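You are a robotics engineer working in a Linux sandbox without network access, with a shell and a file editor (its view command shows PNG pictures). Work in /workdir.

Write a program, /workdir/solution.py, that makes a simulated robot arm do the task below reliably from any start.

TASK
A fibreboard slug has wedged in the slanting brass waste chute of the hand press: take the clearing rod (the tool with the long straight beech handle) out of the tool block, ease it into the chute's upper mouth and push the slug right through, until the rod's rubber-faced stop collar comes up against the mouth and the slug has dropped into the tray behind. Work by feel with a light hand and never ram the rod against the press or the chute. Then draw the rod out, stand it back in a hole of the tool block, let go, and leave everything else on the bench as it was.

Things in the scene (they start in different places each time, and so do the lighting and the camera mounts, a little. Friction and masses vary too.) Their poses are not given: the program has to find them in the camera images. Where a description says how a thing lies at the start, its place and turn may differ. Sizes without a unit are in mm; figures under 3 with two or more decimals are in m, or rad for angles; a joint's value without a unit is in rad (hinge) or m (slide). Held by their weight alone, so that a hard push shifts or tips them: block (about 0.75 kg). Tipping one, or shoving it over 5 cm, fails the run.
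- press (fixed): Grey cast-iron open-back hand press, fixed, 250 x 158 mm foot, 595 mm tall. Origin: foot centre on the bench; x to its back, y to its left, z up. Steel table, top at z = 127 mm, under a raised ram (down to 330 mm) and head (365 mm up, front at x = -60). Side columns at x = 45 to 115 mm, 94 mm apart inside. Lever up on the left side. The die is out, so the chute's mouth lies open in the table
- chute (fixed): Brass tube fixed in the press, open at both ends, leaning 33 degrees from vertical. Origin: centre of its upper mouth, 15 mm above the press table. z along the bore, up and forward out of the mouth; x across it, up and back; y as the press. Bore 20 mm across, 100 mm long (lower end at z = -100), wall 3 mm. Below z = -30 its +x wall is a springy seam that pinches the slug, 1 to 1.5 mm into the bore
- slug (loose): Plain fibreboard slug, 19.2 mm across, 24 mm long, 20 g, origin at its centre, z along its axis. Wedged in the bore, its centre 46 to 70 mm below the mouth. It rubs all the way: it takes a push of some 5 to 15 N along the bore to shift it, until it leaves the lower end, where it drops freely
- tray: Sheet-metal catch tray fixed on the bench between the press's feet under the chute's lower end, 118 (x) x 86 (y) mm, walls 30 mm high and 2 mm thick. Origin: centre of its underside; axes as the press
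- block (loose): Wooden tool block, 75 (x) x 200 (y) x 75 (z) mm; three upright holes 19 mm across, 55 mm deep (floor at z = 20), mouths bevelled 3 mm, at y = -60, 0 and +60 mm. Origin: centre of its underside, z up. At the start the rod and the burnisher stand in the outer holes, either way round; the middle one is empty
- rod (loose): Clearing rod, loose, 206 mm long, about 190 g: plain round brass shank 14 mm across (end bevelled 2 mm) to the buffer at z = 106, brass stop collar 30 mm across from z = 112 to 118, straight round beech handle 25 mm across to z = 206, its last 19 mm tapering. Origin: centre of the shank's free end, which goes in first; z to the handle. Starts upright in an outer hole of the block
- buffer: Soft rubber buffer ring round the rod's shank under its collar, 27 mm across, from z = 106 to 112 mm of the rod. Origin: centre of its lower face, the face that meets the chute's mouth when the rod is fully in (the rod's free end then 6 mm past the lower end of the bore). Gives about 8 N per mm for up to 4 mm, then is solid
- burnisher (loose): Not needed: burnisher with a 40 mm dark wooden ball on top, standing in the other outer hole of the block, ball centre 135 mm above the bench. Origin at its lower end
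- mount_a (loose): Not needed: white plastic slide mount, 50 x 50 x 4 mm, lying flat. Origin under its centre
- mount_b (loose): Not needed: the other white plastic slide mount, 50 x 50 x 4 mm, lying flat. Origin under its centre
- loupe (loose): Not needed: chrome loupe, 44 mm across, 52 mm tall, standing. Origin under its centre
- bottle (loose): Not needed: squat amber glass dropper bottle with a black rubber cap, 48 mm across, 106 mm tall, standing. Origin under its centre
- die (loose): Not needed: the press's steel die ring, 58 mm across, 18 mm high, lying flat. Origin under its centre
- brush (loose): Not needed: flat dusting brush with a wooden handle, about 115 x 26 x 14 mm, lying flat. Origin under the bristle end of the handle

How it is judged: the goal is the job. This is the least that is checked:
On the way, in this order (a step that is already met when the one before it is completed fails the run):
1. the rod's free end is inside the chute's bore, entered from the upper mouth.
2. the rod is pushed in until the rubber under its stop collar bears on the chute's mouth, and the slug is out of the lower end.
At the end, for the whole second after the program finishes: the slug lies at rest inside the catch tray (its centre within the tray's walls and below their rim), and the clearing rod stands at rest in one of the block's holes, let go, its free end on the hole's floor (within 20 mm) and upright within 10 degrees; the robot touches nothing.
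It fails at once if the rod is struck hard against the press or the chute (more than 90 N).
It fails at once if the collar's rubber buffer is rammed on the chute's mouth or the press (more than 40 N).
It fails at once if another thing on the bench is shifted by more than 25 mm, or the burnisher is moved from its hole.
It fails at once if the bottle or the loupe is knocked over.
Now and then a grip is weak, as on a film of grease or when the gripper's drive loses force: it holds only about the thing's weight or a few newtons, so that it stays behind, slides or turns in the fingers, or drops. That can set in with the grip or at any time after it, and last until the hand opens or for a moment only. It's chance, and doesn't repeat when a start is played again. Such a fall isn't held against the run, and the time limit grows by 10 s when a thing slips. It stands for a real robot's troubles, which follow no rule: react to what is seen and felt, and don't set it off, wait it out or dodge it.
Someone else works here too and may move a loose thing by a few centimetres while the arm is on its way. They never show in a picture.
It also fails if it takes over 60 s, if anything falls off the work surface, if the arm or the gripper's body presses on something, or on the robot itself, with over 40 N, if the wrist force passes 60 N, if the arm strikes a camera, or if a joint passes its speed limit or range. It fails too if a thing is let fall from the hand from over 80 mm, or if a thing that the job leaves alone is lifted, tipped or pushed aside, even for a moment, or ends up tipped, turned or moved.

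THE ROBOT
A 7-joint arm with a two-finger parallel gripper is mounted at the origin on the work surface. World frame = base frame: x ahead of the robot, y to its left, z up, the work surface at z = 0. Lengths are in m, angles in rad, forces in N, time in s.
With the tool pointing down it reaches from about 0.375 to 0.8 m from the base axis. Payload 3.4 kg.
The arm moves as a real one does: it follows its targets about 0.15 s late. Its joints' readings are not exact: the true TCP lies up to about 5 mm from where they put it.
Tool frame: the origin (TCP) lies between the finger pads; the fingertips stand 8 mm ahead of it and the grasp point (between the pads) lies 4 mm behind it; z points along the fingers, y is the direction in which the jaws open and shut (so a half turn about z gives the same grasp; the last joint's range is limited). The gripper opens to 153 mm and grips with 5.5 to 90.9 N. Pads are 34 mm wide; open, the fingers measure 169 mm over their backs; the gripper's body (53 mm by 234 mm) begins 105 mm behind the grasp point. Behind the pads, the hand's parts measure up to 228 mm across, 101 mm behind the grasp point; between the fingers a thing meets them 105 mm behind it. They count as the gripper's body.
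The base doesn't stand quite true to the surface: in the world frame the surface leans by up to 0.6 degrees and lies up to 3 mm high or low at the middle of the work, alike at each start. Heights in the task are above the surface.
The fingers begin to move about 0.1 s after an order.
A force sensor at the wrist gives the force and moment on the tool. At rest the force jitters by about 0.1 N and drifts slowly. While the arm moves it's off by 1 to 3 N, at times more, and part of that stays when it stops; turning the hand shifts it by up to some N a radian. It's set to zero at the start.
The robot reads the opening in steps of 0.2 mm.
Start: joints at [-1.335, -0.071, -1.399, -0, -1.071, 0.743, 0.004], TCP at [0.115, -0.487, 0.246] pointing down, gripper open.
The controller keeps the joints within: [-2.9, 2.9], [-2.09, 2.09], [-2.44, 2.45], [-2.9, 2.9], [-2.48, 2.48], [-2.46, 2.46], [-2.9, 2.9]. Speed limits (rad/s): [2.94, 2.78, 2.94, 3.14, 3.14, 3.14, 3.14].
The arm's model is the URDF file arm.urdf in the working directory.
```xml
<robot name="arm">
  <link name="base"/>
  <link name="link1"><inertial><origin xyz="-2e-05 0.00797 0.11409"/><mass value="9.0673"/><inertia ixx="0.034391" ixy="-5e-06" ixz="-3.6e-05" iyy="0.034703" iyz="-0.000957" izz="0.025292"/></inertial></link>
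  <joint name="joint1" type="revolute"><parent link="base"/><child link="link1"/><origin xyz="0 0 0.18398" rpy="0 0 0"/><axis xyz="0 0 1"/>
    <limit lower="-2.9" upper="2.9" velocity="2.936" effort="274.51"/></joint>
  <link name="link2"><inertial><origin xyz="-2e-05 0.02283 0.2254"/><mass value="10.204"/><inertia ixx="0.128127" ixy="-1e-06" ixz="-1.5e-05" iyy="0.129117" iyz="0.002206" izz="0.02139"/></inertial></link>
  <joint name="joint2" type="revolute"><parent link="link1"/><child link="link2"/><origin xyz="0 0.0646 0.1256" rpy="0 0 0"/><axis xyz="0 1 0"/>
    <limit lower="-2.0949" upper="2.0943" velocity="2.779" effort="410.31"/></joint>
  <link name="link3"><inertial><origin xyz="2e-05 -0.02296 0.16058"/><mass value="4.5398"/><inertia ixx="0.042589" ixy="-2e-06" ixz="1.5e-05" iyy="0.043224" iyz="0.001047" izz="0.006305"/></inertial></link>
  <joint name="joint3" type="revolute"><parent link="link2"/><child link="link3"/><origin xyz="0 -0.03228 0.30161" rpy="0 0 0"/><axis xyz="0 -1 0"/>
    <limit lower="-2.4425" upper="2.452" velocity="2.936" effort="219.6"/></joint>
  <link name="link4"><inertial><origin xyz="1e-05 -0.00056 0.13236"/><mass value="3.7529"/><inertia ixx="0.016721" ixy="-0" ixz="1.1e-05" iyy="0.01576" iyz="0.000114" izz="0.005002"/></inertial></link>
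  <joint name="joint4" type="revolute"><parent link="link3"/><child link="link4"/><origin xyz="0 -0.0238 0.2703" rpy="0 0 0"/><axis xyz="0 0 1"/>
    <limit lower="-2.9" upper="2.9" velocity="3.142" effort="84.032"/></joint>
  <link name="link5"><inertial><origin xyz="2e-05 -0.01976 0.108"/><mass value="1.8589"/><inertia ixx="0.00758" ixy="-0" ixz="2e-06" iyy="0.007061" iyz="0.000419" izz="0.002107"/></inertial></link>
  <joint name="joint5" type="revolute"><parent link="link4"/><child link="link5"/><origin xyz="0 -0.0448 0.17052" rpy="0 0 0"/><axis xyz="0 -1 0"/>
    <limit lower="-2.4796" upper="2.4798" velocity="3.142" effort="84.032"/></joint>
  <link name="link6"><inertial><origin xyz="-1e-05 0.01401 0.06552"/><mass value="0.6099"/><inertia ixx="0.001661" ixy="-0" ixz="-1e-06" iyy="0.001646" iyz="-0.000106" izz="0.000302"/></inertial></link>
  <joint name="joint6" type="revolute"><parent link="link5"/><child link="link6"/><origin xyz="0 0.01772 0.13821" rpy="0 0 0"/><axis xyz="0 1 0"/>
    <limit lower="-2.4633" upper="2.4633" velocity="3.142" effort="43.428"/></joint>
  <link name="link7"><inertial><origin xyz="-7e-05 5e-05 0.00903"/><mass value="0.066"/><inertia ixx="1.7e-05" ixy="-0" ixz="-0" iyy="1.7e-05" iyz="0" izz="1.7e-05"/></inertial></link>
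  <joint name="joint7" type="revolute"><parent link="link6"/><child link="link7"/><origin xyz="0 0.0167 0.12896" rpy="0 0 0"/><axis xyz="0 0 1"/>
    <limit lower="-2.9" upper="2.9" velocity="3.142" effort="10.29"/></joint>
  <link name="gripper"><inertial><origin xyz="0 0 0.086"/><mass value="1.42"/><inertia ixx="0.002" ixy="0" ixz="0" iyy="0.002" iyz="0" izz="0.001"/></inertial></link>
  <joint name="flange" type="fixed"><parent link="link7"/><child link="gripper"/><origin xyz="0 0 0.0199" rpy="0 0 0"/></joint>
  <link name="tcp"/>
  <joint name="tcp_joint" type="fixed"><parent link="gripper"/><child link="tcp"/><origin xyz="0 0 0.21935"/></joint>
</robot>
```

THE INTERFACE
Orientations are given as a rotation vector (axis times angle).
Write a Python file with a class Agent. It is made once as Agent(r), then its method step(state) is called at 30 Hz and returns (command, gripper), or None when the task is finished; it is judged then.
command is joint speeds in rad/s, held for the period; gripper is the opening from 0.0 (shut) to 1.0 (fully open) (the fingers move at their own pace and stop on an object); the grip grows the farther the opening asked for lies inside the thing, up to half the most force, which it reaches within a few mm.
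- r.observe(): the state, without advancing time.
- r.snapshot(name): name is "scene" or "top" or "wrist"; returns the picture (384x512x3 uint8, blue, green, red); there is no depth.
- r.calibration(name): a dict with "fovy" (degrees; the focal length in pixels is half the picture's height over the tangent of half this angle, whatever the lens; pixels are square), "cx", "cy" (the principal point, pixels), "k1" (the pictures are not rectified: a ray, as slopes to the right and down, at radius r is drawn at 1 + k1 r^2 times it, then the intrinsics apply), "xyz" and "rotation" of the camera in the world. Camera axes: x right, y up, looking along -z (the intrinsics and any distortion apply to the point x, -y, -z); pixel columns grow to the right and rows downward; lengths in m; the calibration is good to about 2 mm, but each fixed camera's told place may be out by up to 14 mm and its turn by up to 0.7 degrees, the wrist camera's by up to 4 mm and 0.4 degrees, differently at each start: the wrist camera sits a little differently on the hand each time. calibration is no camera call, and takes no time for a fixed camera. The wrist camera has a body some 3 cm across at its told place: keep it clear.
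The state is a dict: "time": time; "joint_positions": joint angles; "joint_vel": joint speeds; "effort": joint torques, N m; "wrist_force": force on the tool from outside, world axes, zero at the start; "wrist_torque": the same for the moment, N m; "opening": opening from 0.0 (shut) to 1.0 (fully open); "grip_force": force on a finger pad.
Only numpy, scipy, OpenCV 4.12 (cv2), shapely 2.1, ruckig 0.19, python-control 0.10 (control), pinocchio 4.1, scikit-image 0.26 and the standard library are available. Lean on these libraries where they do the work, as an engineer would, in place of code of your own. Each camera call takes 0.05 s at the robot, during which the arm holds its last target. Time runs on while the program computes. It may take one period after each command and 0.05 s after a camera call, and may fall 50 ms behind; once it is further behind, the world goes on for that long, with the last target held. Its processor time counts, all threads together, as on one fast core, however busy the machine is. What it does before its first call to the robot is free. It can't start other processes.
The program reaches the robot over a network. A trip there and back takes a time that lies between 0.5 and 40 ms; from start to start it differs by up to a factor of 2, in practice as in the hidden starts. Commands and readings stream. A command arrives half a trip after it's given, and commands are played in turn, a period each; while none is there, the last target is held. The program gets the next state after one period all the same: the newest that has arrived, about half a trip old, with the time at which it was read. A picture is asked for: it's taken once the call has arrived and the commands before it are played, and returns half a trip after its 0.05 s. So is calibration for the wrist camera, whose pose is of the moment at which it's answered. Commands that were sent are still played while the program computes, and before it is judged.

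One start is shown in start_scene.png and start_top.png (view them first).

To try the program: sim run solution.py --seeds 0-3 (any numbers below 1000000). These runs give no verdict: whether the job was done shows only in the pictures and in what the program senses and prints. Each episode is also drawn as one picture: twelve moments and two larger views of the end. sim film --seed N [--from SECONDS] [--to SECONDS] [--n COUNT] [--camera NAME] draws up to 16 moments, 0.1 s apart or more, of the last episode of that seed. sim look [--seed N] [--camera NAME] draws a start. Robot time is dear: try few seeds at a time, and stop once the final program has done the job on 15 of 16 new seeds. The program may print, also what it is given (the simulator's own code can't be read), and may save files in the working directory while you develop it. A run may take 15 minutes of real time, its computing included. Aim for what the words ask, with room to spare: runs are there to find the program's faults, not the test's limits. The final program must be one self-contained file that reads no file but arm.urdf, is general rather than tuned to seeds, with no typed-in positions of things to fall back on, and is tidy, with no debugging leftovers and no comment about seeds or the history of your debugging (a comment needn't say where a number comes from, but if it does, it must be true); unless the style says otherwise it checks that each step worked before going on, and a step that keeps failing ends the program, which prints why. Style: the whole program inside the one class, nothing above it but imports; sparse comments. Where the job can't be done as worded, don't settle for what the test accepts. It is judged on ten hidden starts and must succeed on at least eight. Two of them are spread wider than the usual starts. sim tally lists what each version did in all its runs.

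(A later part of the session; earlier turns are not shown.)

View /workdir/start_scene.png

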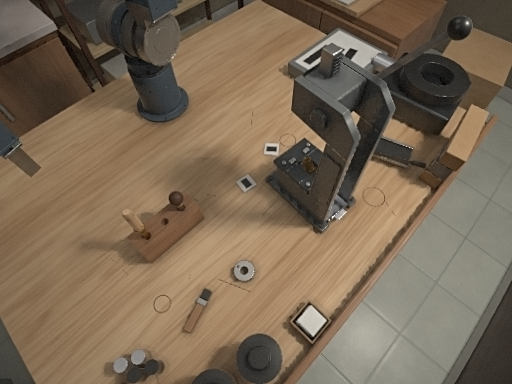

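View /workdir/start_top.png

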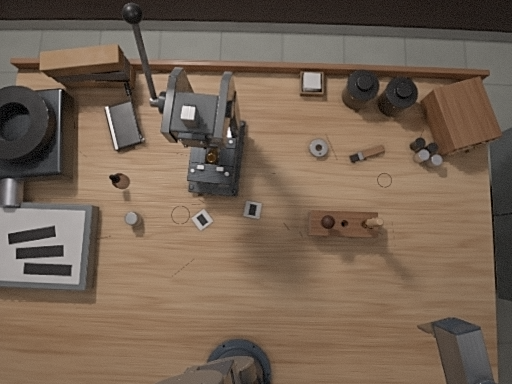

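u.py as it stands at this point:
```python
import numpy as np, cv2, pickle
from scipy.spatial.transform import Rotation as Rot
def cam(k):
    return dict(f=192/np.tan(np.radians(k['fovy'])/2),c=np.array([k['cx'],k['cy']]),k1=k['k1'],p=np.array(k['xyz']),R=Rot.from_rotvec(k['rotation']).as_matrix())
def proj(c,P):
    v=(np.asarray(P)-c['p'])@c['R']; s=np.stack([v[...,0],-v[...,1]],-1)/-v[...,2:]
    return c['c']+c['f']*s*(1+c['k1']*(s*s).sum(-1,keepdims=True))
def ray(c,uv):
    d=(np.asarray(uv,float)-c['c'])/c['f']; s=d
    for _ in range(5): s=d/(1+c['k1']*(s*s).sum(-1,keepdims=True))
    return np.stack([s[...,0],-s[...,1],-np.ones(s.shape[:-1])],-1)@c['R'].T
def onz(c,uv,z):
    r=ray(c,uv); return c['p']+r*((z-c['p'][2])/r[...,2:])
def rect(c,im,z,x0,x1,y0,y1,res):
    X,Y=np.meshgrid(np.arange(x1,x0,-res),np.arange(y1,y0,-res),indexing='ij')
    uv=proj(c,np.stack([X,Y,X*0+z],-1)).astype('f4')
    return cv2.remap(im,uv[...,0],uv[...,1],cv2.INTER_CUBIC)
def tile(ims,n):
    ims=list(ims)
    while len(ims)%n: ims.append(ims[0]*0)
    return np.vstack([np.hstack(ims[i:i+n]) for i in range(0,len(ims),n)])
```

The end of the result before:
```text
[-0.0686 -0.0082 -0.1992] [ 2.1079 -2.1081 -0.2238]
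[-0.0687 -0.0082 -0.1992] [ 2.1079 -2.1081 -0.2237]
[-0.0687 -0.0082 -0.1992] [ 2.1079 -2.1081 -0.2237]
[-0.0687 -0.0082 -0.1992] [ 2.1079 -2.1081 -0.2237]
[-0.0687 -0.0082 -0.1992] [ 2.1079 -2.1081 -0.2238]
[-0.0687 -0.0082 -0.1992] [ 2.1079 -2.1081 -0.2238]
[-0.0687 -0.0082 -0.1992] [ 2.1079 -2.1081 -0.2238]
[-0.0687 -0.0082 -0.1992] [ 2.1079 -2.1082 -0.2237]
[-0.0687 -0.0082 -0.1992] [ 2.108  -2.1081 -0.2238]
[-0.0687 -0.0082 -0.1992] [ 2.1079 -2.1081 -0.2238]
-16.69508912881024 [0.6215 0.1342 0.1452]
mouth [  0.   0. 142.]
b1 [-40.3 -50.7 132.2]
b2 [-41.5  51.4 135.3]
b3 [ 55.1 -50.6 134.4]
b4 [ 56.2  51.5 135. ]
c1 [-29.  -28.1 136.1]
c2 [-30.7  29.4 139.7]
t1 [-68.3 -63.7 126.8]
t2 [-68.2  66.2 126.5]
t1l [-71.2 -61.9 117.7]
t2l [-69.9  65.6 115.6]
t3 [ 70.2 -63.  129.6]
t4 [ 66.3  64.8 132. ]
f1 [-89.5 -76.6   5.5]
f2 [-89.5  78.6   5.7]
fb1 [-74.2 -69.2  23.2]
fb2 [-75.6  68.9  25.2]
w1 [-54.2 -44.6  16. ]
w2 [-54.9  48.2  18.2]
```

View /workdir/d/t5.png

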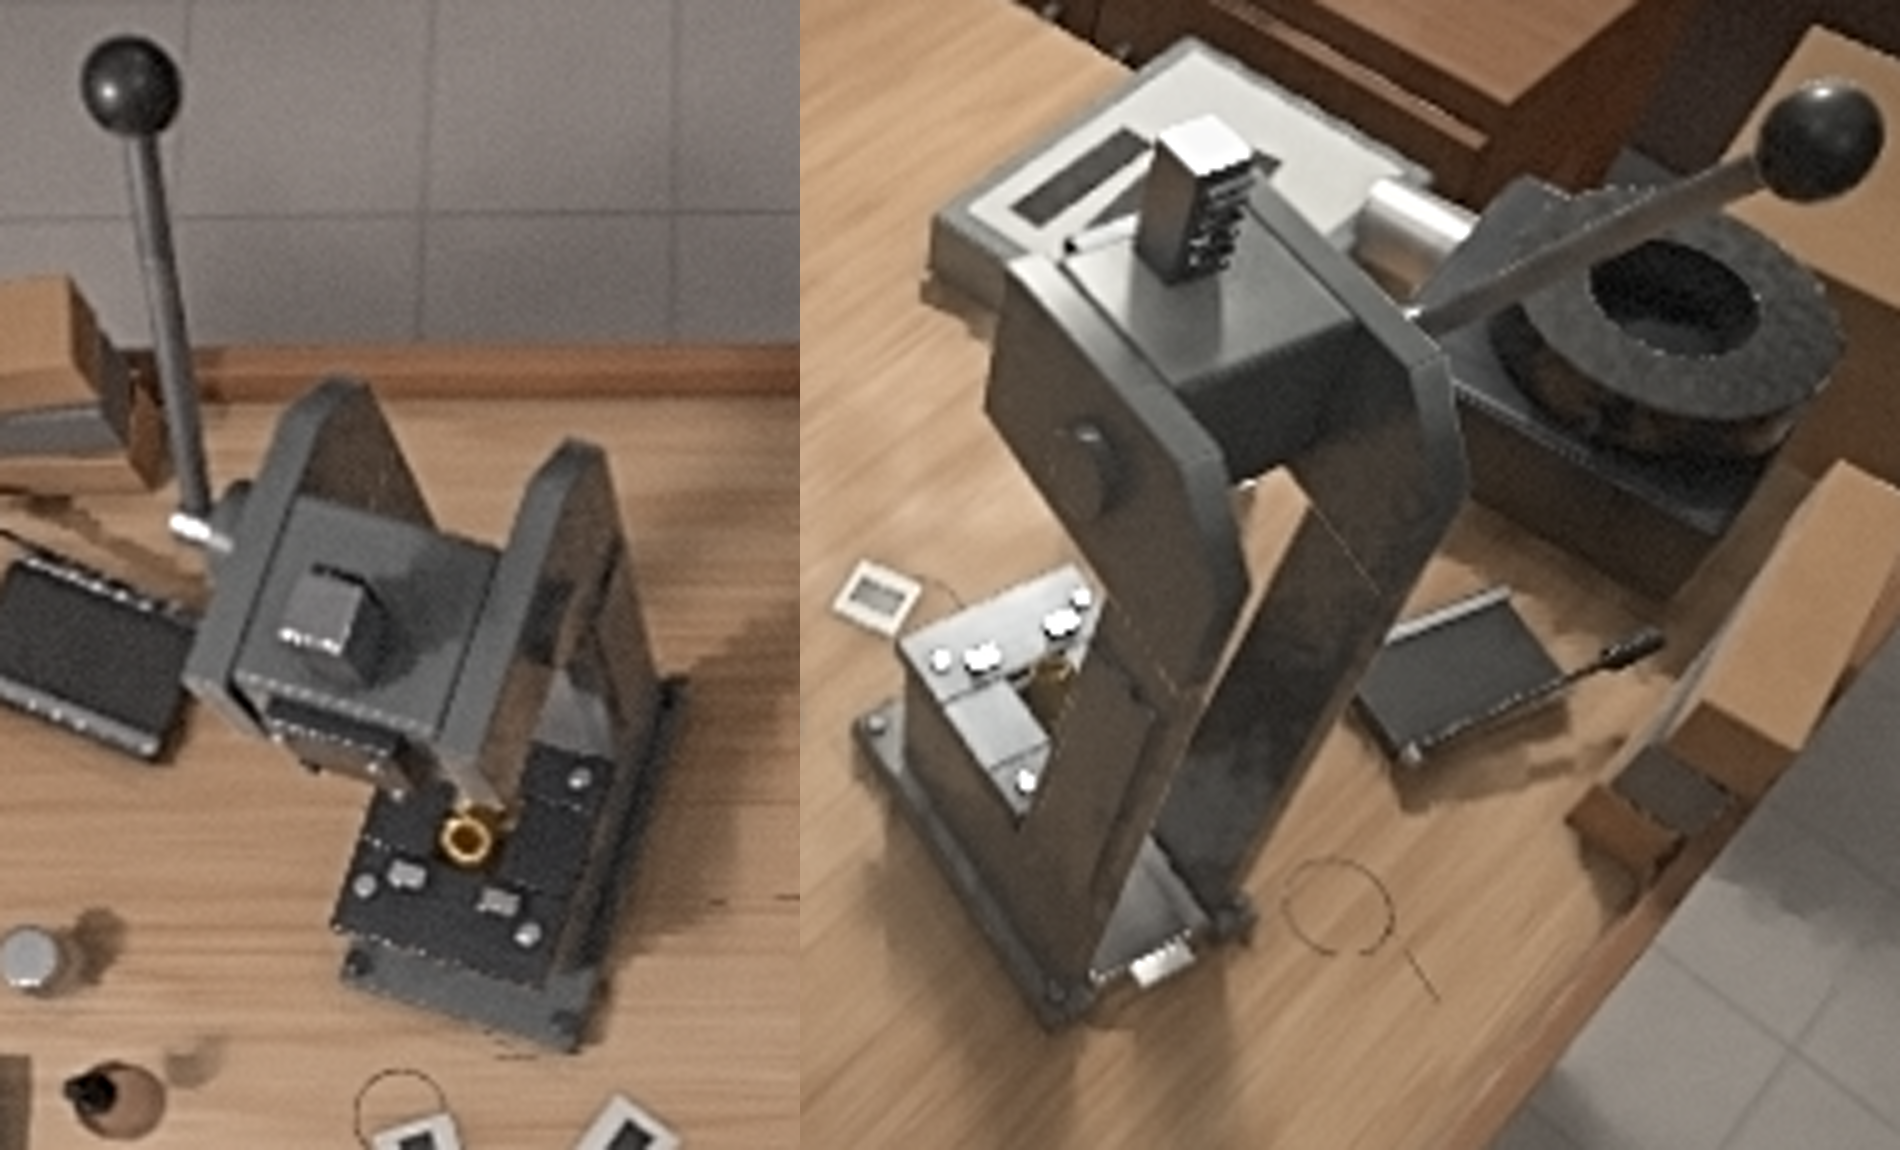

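```bash
cd /workdir; (for s in $(seq 12 35); do sim look --seed $s --camera top >/tmp/o; cp $(cut -d' ' -f2 /tmp/o) d/look_top_$s.png; done)
cat > vis.py <<'E'
from types import SimpleNamespace
import cv2
import numpy as np
import pinocchio as pin

class V:
    UP = np.array([0.0, 0.0, 1.0])
    LEAN = np.radians(33)
    MOUTH_Z = 0.142

    @staticmethod
    def make_view(image, lens, pose):
        blue, green, red = cv2.split(np.log(image.astype(np.float32) + 12))
        tone = cv2.merge([(blue + 2 * green + red) / 4, 2.5 * (red - green), 1.5 * (green - blue)])
        return SimpleNamespace(image=image, tone=cv2.GaussianBlur(tone, (0, 0), 0.6), k1=lens["k1"],
                               focal=image.shape[0] / 2 / np.tan(np.radians(lens["fovy"]) / 2),
                               centre=np.array([lens["cx"], lens["cy"]]),
                               eye=pose.translation.copy(), axes=pose.rotation.copy())

    @staticmethod
    def project(view, points):
        local = (points - view.eye) @ view.axes
        slope = local[..., :2] * [1, -1] / np.maximum(-local[..., 2:], 1e-3)
        return view.centre + view.focal * slope * (1 + view.k1 * (slope ** 2).sum(-1, keepdims=True))

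    @staticmethod
    def sample(image, pixels):
        return cv2.remap(image, pixels.astype(np.float32), None, cv2.INTER_LINEAR, borderMode=cv2.BORDER_REPLICATE)

    @staticmethod
    def turn(axis, angle):
        return pin.utils.rotate(axis, float(angle))

    # An outline is rows of point, tangent and sign: +1 if its left is the brighter side, -1 if darker, 0 if either.
    @staticmethod
    def lines(corners, z, sign=0, gap=10):
        rows = []
        for a, b in zip(np.array(corners[:-1], float), np.array(corners[1:], float)):
            length = np.linalg.norm(b - a)
            count = max(1, round(length / gap))
            rows += [[*(a + (b - a) * (i + 0.5) / count) / 1000, z / 1000, *(b - a) / length, 0, sign]
                     for i in range(count)]
        return np.array(rows)

    @staticmethod
    def circle(centre, radius, count, sign=0, normal=(0, 0, 1)):
        normal = np.array(normal) / np.linalg.norm(normal)
        u = np.cross([0, 1, 0], normal)
        u /= np.linalg.norm(u)
        angle = np.linspace(0, 2 * np.pi, count, endpoint=False)[:, None]
        out = np.cos(angle) * u + np.sin(angle) * np.cross(normal, u)
        return np.c_[(np.array(centre) + radius * out) / 1000, np.cross(normal, out), np.full(count, sign)]

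    def placed(self, outline, pose):
        turn = self.turn("z", pose[3])
        return np.c_[outline[:, :3] @ turn.T + pose[:3], outline[:, 3:6] @ turn.T, outline[:, 6]]

    def press_outline(self, close):
        gap = 5 if close else 12
        bore = [-np.sin(self.LEAN), 0, np.cos(self.LEAN)]
        parts = [self.lines([(35, 65), (-98, 65)], 127, 0, gap), self.lines([(-98, -65), (35, -65)], 127, 0, gap),
                 self.lines([(-125, 72), (-125, -72)], 0, -1, gap),
                 self.lines([(-80, 79), (-120, 79)], 16, 0, gap), self.lines([(-120, -79), (-80, -79)], 16, 0, gap),
                 self.circle((-30, 0, 142), 13, 24 if close else 8, 1, bore)]
        parts += [self.circle((x, y, 133), 6, 8 if close else 4, 1) for x in (-71, 26) for y in (-51, 51)]
        if close:
            parts += [self.circle((-30, 0, 142), 10, 24, -1, bore)]
        else:
            parts += [self.lines([(-100, 65), (-100, -65)], 127, 0, gap)]
        return np.vstack(parts)

    def block_outline(self, gap):
        corners = [(37.5, -100), (37.5, 100), (-37.5, 100), (-37.5, -100), (37.5, -100)]
        return np.vstack([self.lines(corners, 75, 0, gap), self.circle((0, 0, 72), 9.5, 12, -1)])

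    def search(self, view, outline, centre, reach, yaws, cell):
        """Best (x, y, 0, yaw) of an upright thing's outline within reach of centre, and its score."""
        rim = int(np.linalg.norm(outline[:, :2], axis=1).max() / cell) + 2
        nx, ny = (int(r / cell) for r in reach)
        grid = np.zeros((2 * (nx + rim) + 1, 2 * (ny + rim) + 1, 3))
        grid[..., 0] = centre[0] + cell * np.arange(-nx - rim, nx + rim + 1)[:, None]
        grid[..., 1] = centre[1] + cell * np.arange(-ny - rim, ny + rim + 1)
        levels = np.round(outline[:, 2] / 0.005).astype(int)
        slopes, maps = {}, {}
        for level in set(levels):
            flat = self.sample(view.tone, self.project(view, grid + level * 0.005 * self.UP))
            slopes[level] = [cv2.Sobel(flat, -1, *d, scale=1 / 8) for d in ((0, 1), (1, 0))]

        def response(level, sector, sign):
            if (level, sector, sign) not in maps:
                gx, gy = slopes[level]
                c, s = np.cos(sector * np.pi / 8), np.sin(sector * np.pi / 8)
                across, along = cv2.addWeighted(gx, -s, gy, c, 0), cv2.addWeighted(gx, c, gy, s, 0)
                edge = np.maximum(self.strength(across, sign) - self.strength(along, 0), 0)
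                maps[level, sector, sign] = cv2.GaussianBlur(edge / (edge + 0.05), (0, 0), 0.6)
            return maps[level, sector, sign]

        best = (-1, None)
        for yaw in yaws:
            rows = self.placed(outline, np.array([0, 0, 0, yaw]))
            sectors = np.round(np.arctan2(rows[:, 4], rows[:, 3]) * 8 / np.pi).astype(int) % np.where(rows[:, 6], 16, 8)
            total = np.zeros((2 * nx + 1, 2 * ny + 1), np.float32)
            for (i, j), *key in zip(np.round(rows[:, :2] / cell).astype(int) + rim, levels, sectors, rows[:, 6]):
                total += response(*key)[i:i + 2 * nx + 1, j:j + 2 * ny + 1]
            _, peak, _, (j, i) = cv2.minMaxLoc(total)
            if peak > best[0]:
                best = (peak, np.r_[grid[i + rim, j + rim], yaw])
        return best[1], best[0] / len(outline)

    @staticmethod
    def strength(change, sign):
        size = np.sqrt(np.einsum("...c,...c", change, change))
        return size * (change[..., 0] * sign >= 0)

    def normals(self, view, rows):
        pixels = self.project(view, rows[..., :3])
        along = self.project(view, rows[..., :3] + 1e-4 * rows[..., 3:6]) - pixels
        return pixels, along[..., ::-1] * [1, -1] / (np.linalg.norm(along, axis=-1, keepdims=True) + 1e-12)

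    def fit(self, view, model, guess, spread, reaches=(4, 3, 2, 1.5, 1.5), prior=None):
        """Pull a model's outline onto the picture's edges; gives its parameters and the share that matched."""
        x, spread = np.array(guess, float), np.array(spread)
        prior = x.copy() if prior is None else prior
        for reach in reaches:
            rows = model(x)
            pixels, normal = self.normals(view, rows)
            steps = np.arange(-reach - 1, reach + 1.01, 0.5)
            profile = self.sample(view.tone, pixels[:, None] + steps[:, None] * normal[:, None])
            edge = self.strength(profile[:, 2:] - profile[:, :-2], rows[:, 6:])
            left, mid, right = edge[:, :-2], edge[:, 1:-1], edge[:, 2:]
            peaks = mid * (mid >= left) * (mid > right)
            pick = np.arange(len(rows)), (peaks * np.exp(-0.5 * (steps[2:-2] / reach) ** 2)).argmax(1)
            offset = (steps[2:-2] + 0.25 * (right - left) / np.maximum(2 * mid - left - right, 1e-6))[pick]
            trust = np.clip(peaks[pick] / 0.04 - 0.5, 0, 1) * self.visible(view, pixels)
            offset = np.where(trust > 0, offset, 0)
            jac = np.stack([((self.project(view, model(x + 0.01 * d)[:, :3]) - pixels) * normal).sum(1) * 100
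                            for d in np.diag(spread)], 1)
            move = np.zeros(len(x))
            for _ in range(4):
                weight = trust / (1 + ((offset - jac @ move) / (0.35 * reach)) ** 2) ** 2
                move = np.linalg.solve((jac.T * weight) @ jac + np.eye(len(x)),
                                       (jac.T * weight) @ offset + (prior - x) / spread)
            x += move * spread
        self.dbg = (pixels, normal, offset, weight)
        return x, np.mean(trust * (abs(offset - jac @ move) < 0.8))

    def visible(self, view, pixels):
        return (pixels > 2).all(-1) & (pixels < [510, 267]).all(-1)
E
cat >> u.py <<'E'
import pinocchio as pin
np.set_printoptions(precision=4,suppress=True,linewidth=170)
def mk(v,im,k):
    c=cam(k); return v.make_view(im,k,pin.SE3(c['R'],c['p']))
def draw(v,view,rows,half=80,z=4,centre=None):
    uv=v.project(view,rows[:,:3]); c=(uv.mean(0) if centre is None else np.array(centre)).round(); o=c-half
    im=cv2.warpAffine(view.image,np.array([[z,0,-o[0]*z],[0,z,-o[1]*z]],float),(int(2*half*z),)*2,flags=cv2.INTER_CUBIC)
    for p in (uv-o)*z: cv2.circle(im,tuple(p.round().astype(int).tolist()),1,(0,255,0),-1)
    return im
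E
cat > a3.py <<'E'
from u import *
from vis import V
import time
cv2.setNumThreads(1)
v=V(); k=pickle.load(open('d/cal0.pkl','rb'))['top']; out=[]
for i in range(36):
    w=mk(v,cv2.imread(f'd/look_top_{i}.png'),k); t=time.time()
    po=v.press_outline(False); p,s=v.search(w,po,(.67,.05),(.2,.35),np.radians(np.arange(-45,46,4)),.003); t1=time.time()
    bo=np.vstack([v.block_outline(15),v.circle((0,60,135),20,12,-1)]); y=np.radians(np.arange(-60,61,4)); b,sb=v.search(w,bo,(.5,-.2),(.25,.45),np.r_[y,y+np.pi],.003)
    print(i,p,round(s,2),b,round(sb,2),round(t1-t,2),round(time.time()-t1,2))
    out+=[draw(v,w,v.placed(po,p),45,2),draw(v,w,v.placed(bo,b),45,2)]
cv2.imwrite('d/t6.png',tile(out,10))
S,L=pickle.load(open('d/p1.pkl','rb')); out=[]
for i in (2,3,4):
    w=mk(v,S[i][1],S[i][2]); b,s=v.search(w,bo,(.5,-.4),(.07,.07),np.radians(np.arange(-30,20,2)),.002); o=v.block_outline(5)
    x,f=v.fit(w,lambda x:v.placed(o,x),b,[.01,.01,.004,.1]); print(b,s,x,f); out.append(draw(v,w,v.placed(o,x),95,3))
for i in range(6,12):
    w=mk(v,S[i][1],S[i][2]); b,s=v.search(w,po,(.65,.13),(.05,.05),np.radians(np.arange(-30,0,2)),.002); o=v.press_outline(True)
    x,f=v.fit(w,lambda x:v.placed(o,x),b,[.01,.01,.004,.1]); print(b,s,x,f); out.append(draw(v,w,v.placed(o,x),95,3))
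cv2.imwrite('d/t7.png',tile(out,3))
cv2.imwrite('d/t8.png',np.vstack([cv2.resize(S[i][1][190:280,80:400],None,fx=5,fy=5,interpolation=cv2.INTER_CUBIC) for i in (2,4,5)]))
E
python a3.py
```

View /workdir/d/t6.png

View /workdir/d/t7.png

View /workdir/d/t8.png

```text
0 [ 0.658   0.128   0.     -0.2967] 0.53 [ 0.509  -0.407   0.     -0.2793] 0.5 0.44 0.34
1 [0.646  0.155  0.     0.2618] 0.48 [ 0.434  -0.374   0.      3.1416] 0.58 0.33 0.34
2 [ 0.613  -0.091   0.     -0.2967] 0.54 [ 0.413  -0.329   0.      3.2114] 0.5 0.41 0.4
3 [ 0.631  -0.013   0.     -0.0175] 0.48 [ 0.473  -0.233   0.      0.3491] 0.6 0.34 0.32
4 [ 0.637   0.104   0.     -0.2967] 0.48 [ 0.47  -0.266  0.     3.002] 0.53 0.35 0.38
5 [ 0.694   0.077   0.     -0.1571] 0.48 [ 0.437  -0.203   0.      0.2793] 0.67 0.46 0.47
6 [ 0.64    0.05    0.     -0.0873] 0.42 [ 0.458  -0.14    0.      0.2094] 0.55 0.43 0.37
7 [ 0.667   0.071   0.     -0.1571] 0.46 [ 0.512 -0.398  0.     0.   ] 0.59 0.43 0.47
8 [0.709  0.032  0.     0.1222] 0.52 [ 0.359  -0.332   0.      3.0718] 0.56 0.42 0.4
9 [0.691 0.059 0.    0.192] 0.53 [ 0.524  -0.242   0.      3.4208] 0.55 0.36 0.38
10 [ 0.661   0.11    0.     -0.2967] 0.37 [ 0.542  -0.239   0.      0.3491] 0.49 0.4 0.43
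11 [ 0.688  -0.058   0.     -0.2967] 0.45 [ 0.437  -0.44    0.      0.2094] 0.6 0.39 0.38
12 [ 0.694   0.074   0.     -0.2269] 0.5 [ 0.452  -0.263   0.     -0.0698] 0.55 0.38 0.36
13 [ 0.679   0.158   0.     -0.1571] 0.41 [ 0.419  -0.221   0.      3.0718] 0.52 0.39 0.39
14 [0.742 0.05  0.    0.192] 0.54 [ 0.485  -0.263   0.      3.0718] 0.58 0.45 0.43
15 [ 0.706   0.002   0.     -0.2967] 0.49 [ 0.416  -0.338   0.      0.2793] 0.58 0.46 0.48
16 [ 0.61   -0.055   0.     -0.0873] 0.51 [ 0.389  -0.296   0.      3.5605] 0.64 0.49 0.55
17 [ 0.733   0.047   0.     -0.0873] 0.47 [ 0.413  -0.278   0.     -0.4189] 0.47 0.45 0.38
18 [ 0.679   0.107   0.     -0.2967] 0.44 [ 0.572  -0.284   0.     -0.4189] 0.54 0.39 0.44
19 [ 0.637   0.098   0.     -0.2967] 0.47 [ 0.377  -0.239   0.      0.0698] 0.57 0.41 0.41
20 [ 0.637   0.041   0.     -0.0873] 0.43 [ 0.458 -0.353  0.     3.351] 0.44 0.41 0.38
21 [ 0.694   0.116   0.     -0.2269] 0.44 [ 0.497  -0.215   0.      3.2812] 0.59 0.38 0.36
22 [0.67   0.014  0.     0.1222] 0.54 [ 0.494 -0.398  0.     3.351] 0.59 0.42 0.41
23 [ 0.7    -0.022   0.     -0.2967] 0.43 [ 0.53   -0.377   0.     -0.1396] 0.59 0.41 0.38
24 [ 0.67    0.098   0.     -0.0175] 0.47 [ 0.566  -0.419   0.      3.1416] 0.57 0.41 0.49
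25 [ 0.688   0.023   0.     -0.0175] 0.46 [ 0.449  -0.275   0.      3.2114] 0.53 0.5 0.5
26 [0.685  0.059  0.     0.0524] 0.45 [ 0.512  -0.236   0.     -0.2094] 0.48 0.46 0.45
27 [ 0.724  -0.112   0.     -0.1571] 0.54 [ 0.44   -0.287   0.     -0.1396] 0.57 0.4 0.46
28 [ 0.652   0.011   0.     -0.2967] 0.45 [ 0.521 -0.239  0.     3.002] 0.67 0.4 0.38
29 [ 0.592  -0.016   0.     -0.0873] 0.42 [ 0.455  -0.377   0.      2.9322] 0.54 0.36 0.42
30 [0.685  0.002  0.     0.0524] 0.52 [ 0.545 -0.344  0.     3.351] 0.65 0.46 0.48
31 [ 0.703   0.104   0.     -0.0175] 0.51 [ 0.545  -0.212   0.     -0.3491] 0.62 0.49 0.59
32 [ 0.691   0.128   0.     -0.0873] 0.46 [ 0.482  -0.275   0.      0.0698] 0.58 0.43 0.49
33 [ 0.718   0.134   0.     -0.1571] 0.43 [ 0.527 -0.332  0.     3.351] 0.51 0.45 0.46
34 [0.631  0.11   0.     0.0524] 0.46 [ 0.41   -0.281   0.      0.3491] 0.49 0.45 0.47
35 [0.691  0.053  0.     0.2618] 0.5 [ 0.539  -0.233   0.     -0.3491] 0.56 0.43 0.49
[ 0.502  -0.414   0.     -0.2793] 0.5509190877278646 [ 0.5022 -0.415   0.0011 -0.2676] 0.58742446
[ 0.504  -0.414   0.     -0.2443] 0.6036444346110026 [ 0.5035 -0.4148  0.002  -0.2572] 0.79947764
[ 0.504  -0.414   0.     -0.2443] 0.5956336339314778 [ 0.5035 -0.4144  0.0012 -0.2579] 0.8100692
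[ 0.656   0.124   0.     -0.2793] 0.6121781412760416 [ 0.6526  0.125   0.0039 -0.2919] 0.7709497
[ 0.654   0.126   0.     -0.2793] 0.6047833760579427 [ 0.6518  0.1257  0.0037 -0.2911] 0.81993246
[ 0.656   0.126   0.     -0.2793] 0.6325654093424479 [ 0.6514  0.1269  0.0044 -0.2892] 0.8065189
[ 0.656   0.126   0.     -0.2793] 0.5847038777669271 [ 0.6577  0.1259 -0.0006 -0.291 ] 0.6480447
[ 0.654   0.122   0.     -0.3142] 0.6044137573242188 [ 0.6514  0.1259  0.0055 -0.2955] 0.77919734
[ 0.658   0.126   0.     -0.2793] 0.6173907470703125 [ 0.6599  0.1252  0.0006 -0.2922] 0.6368715
```

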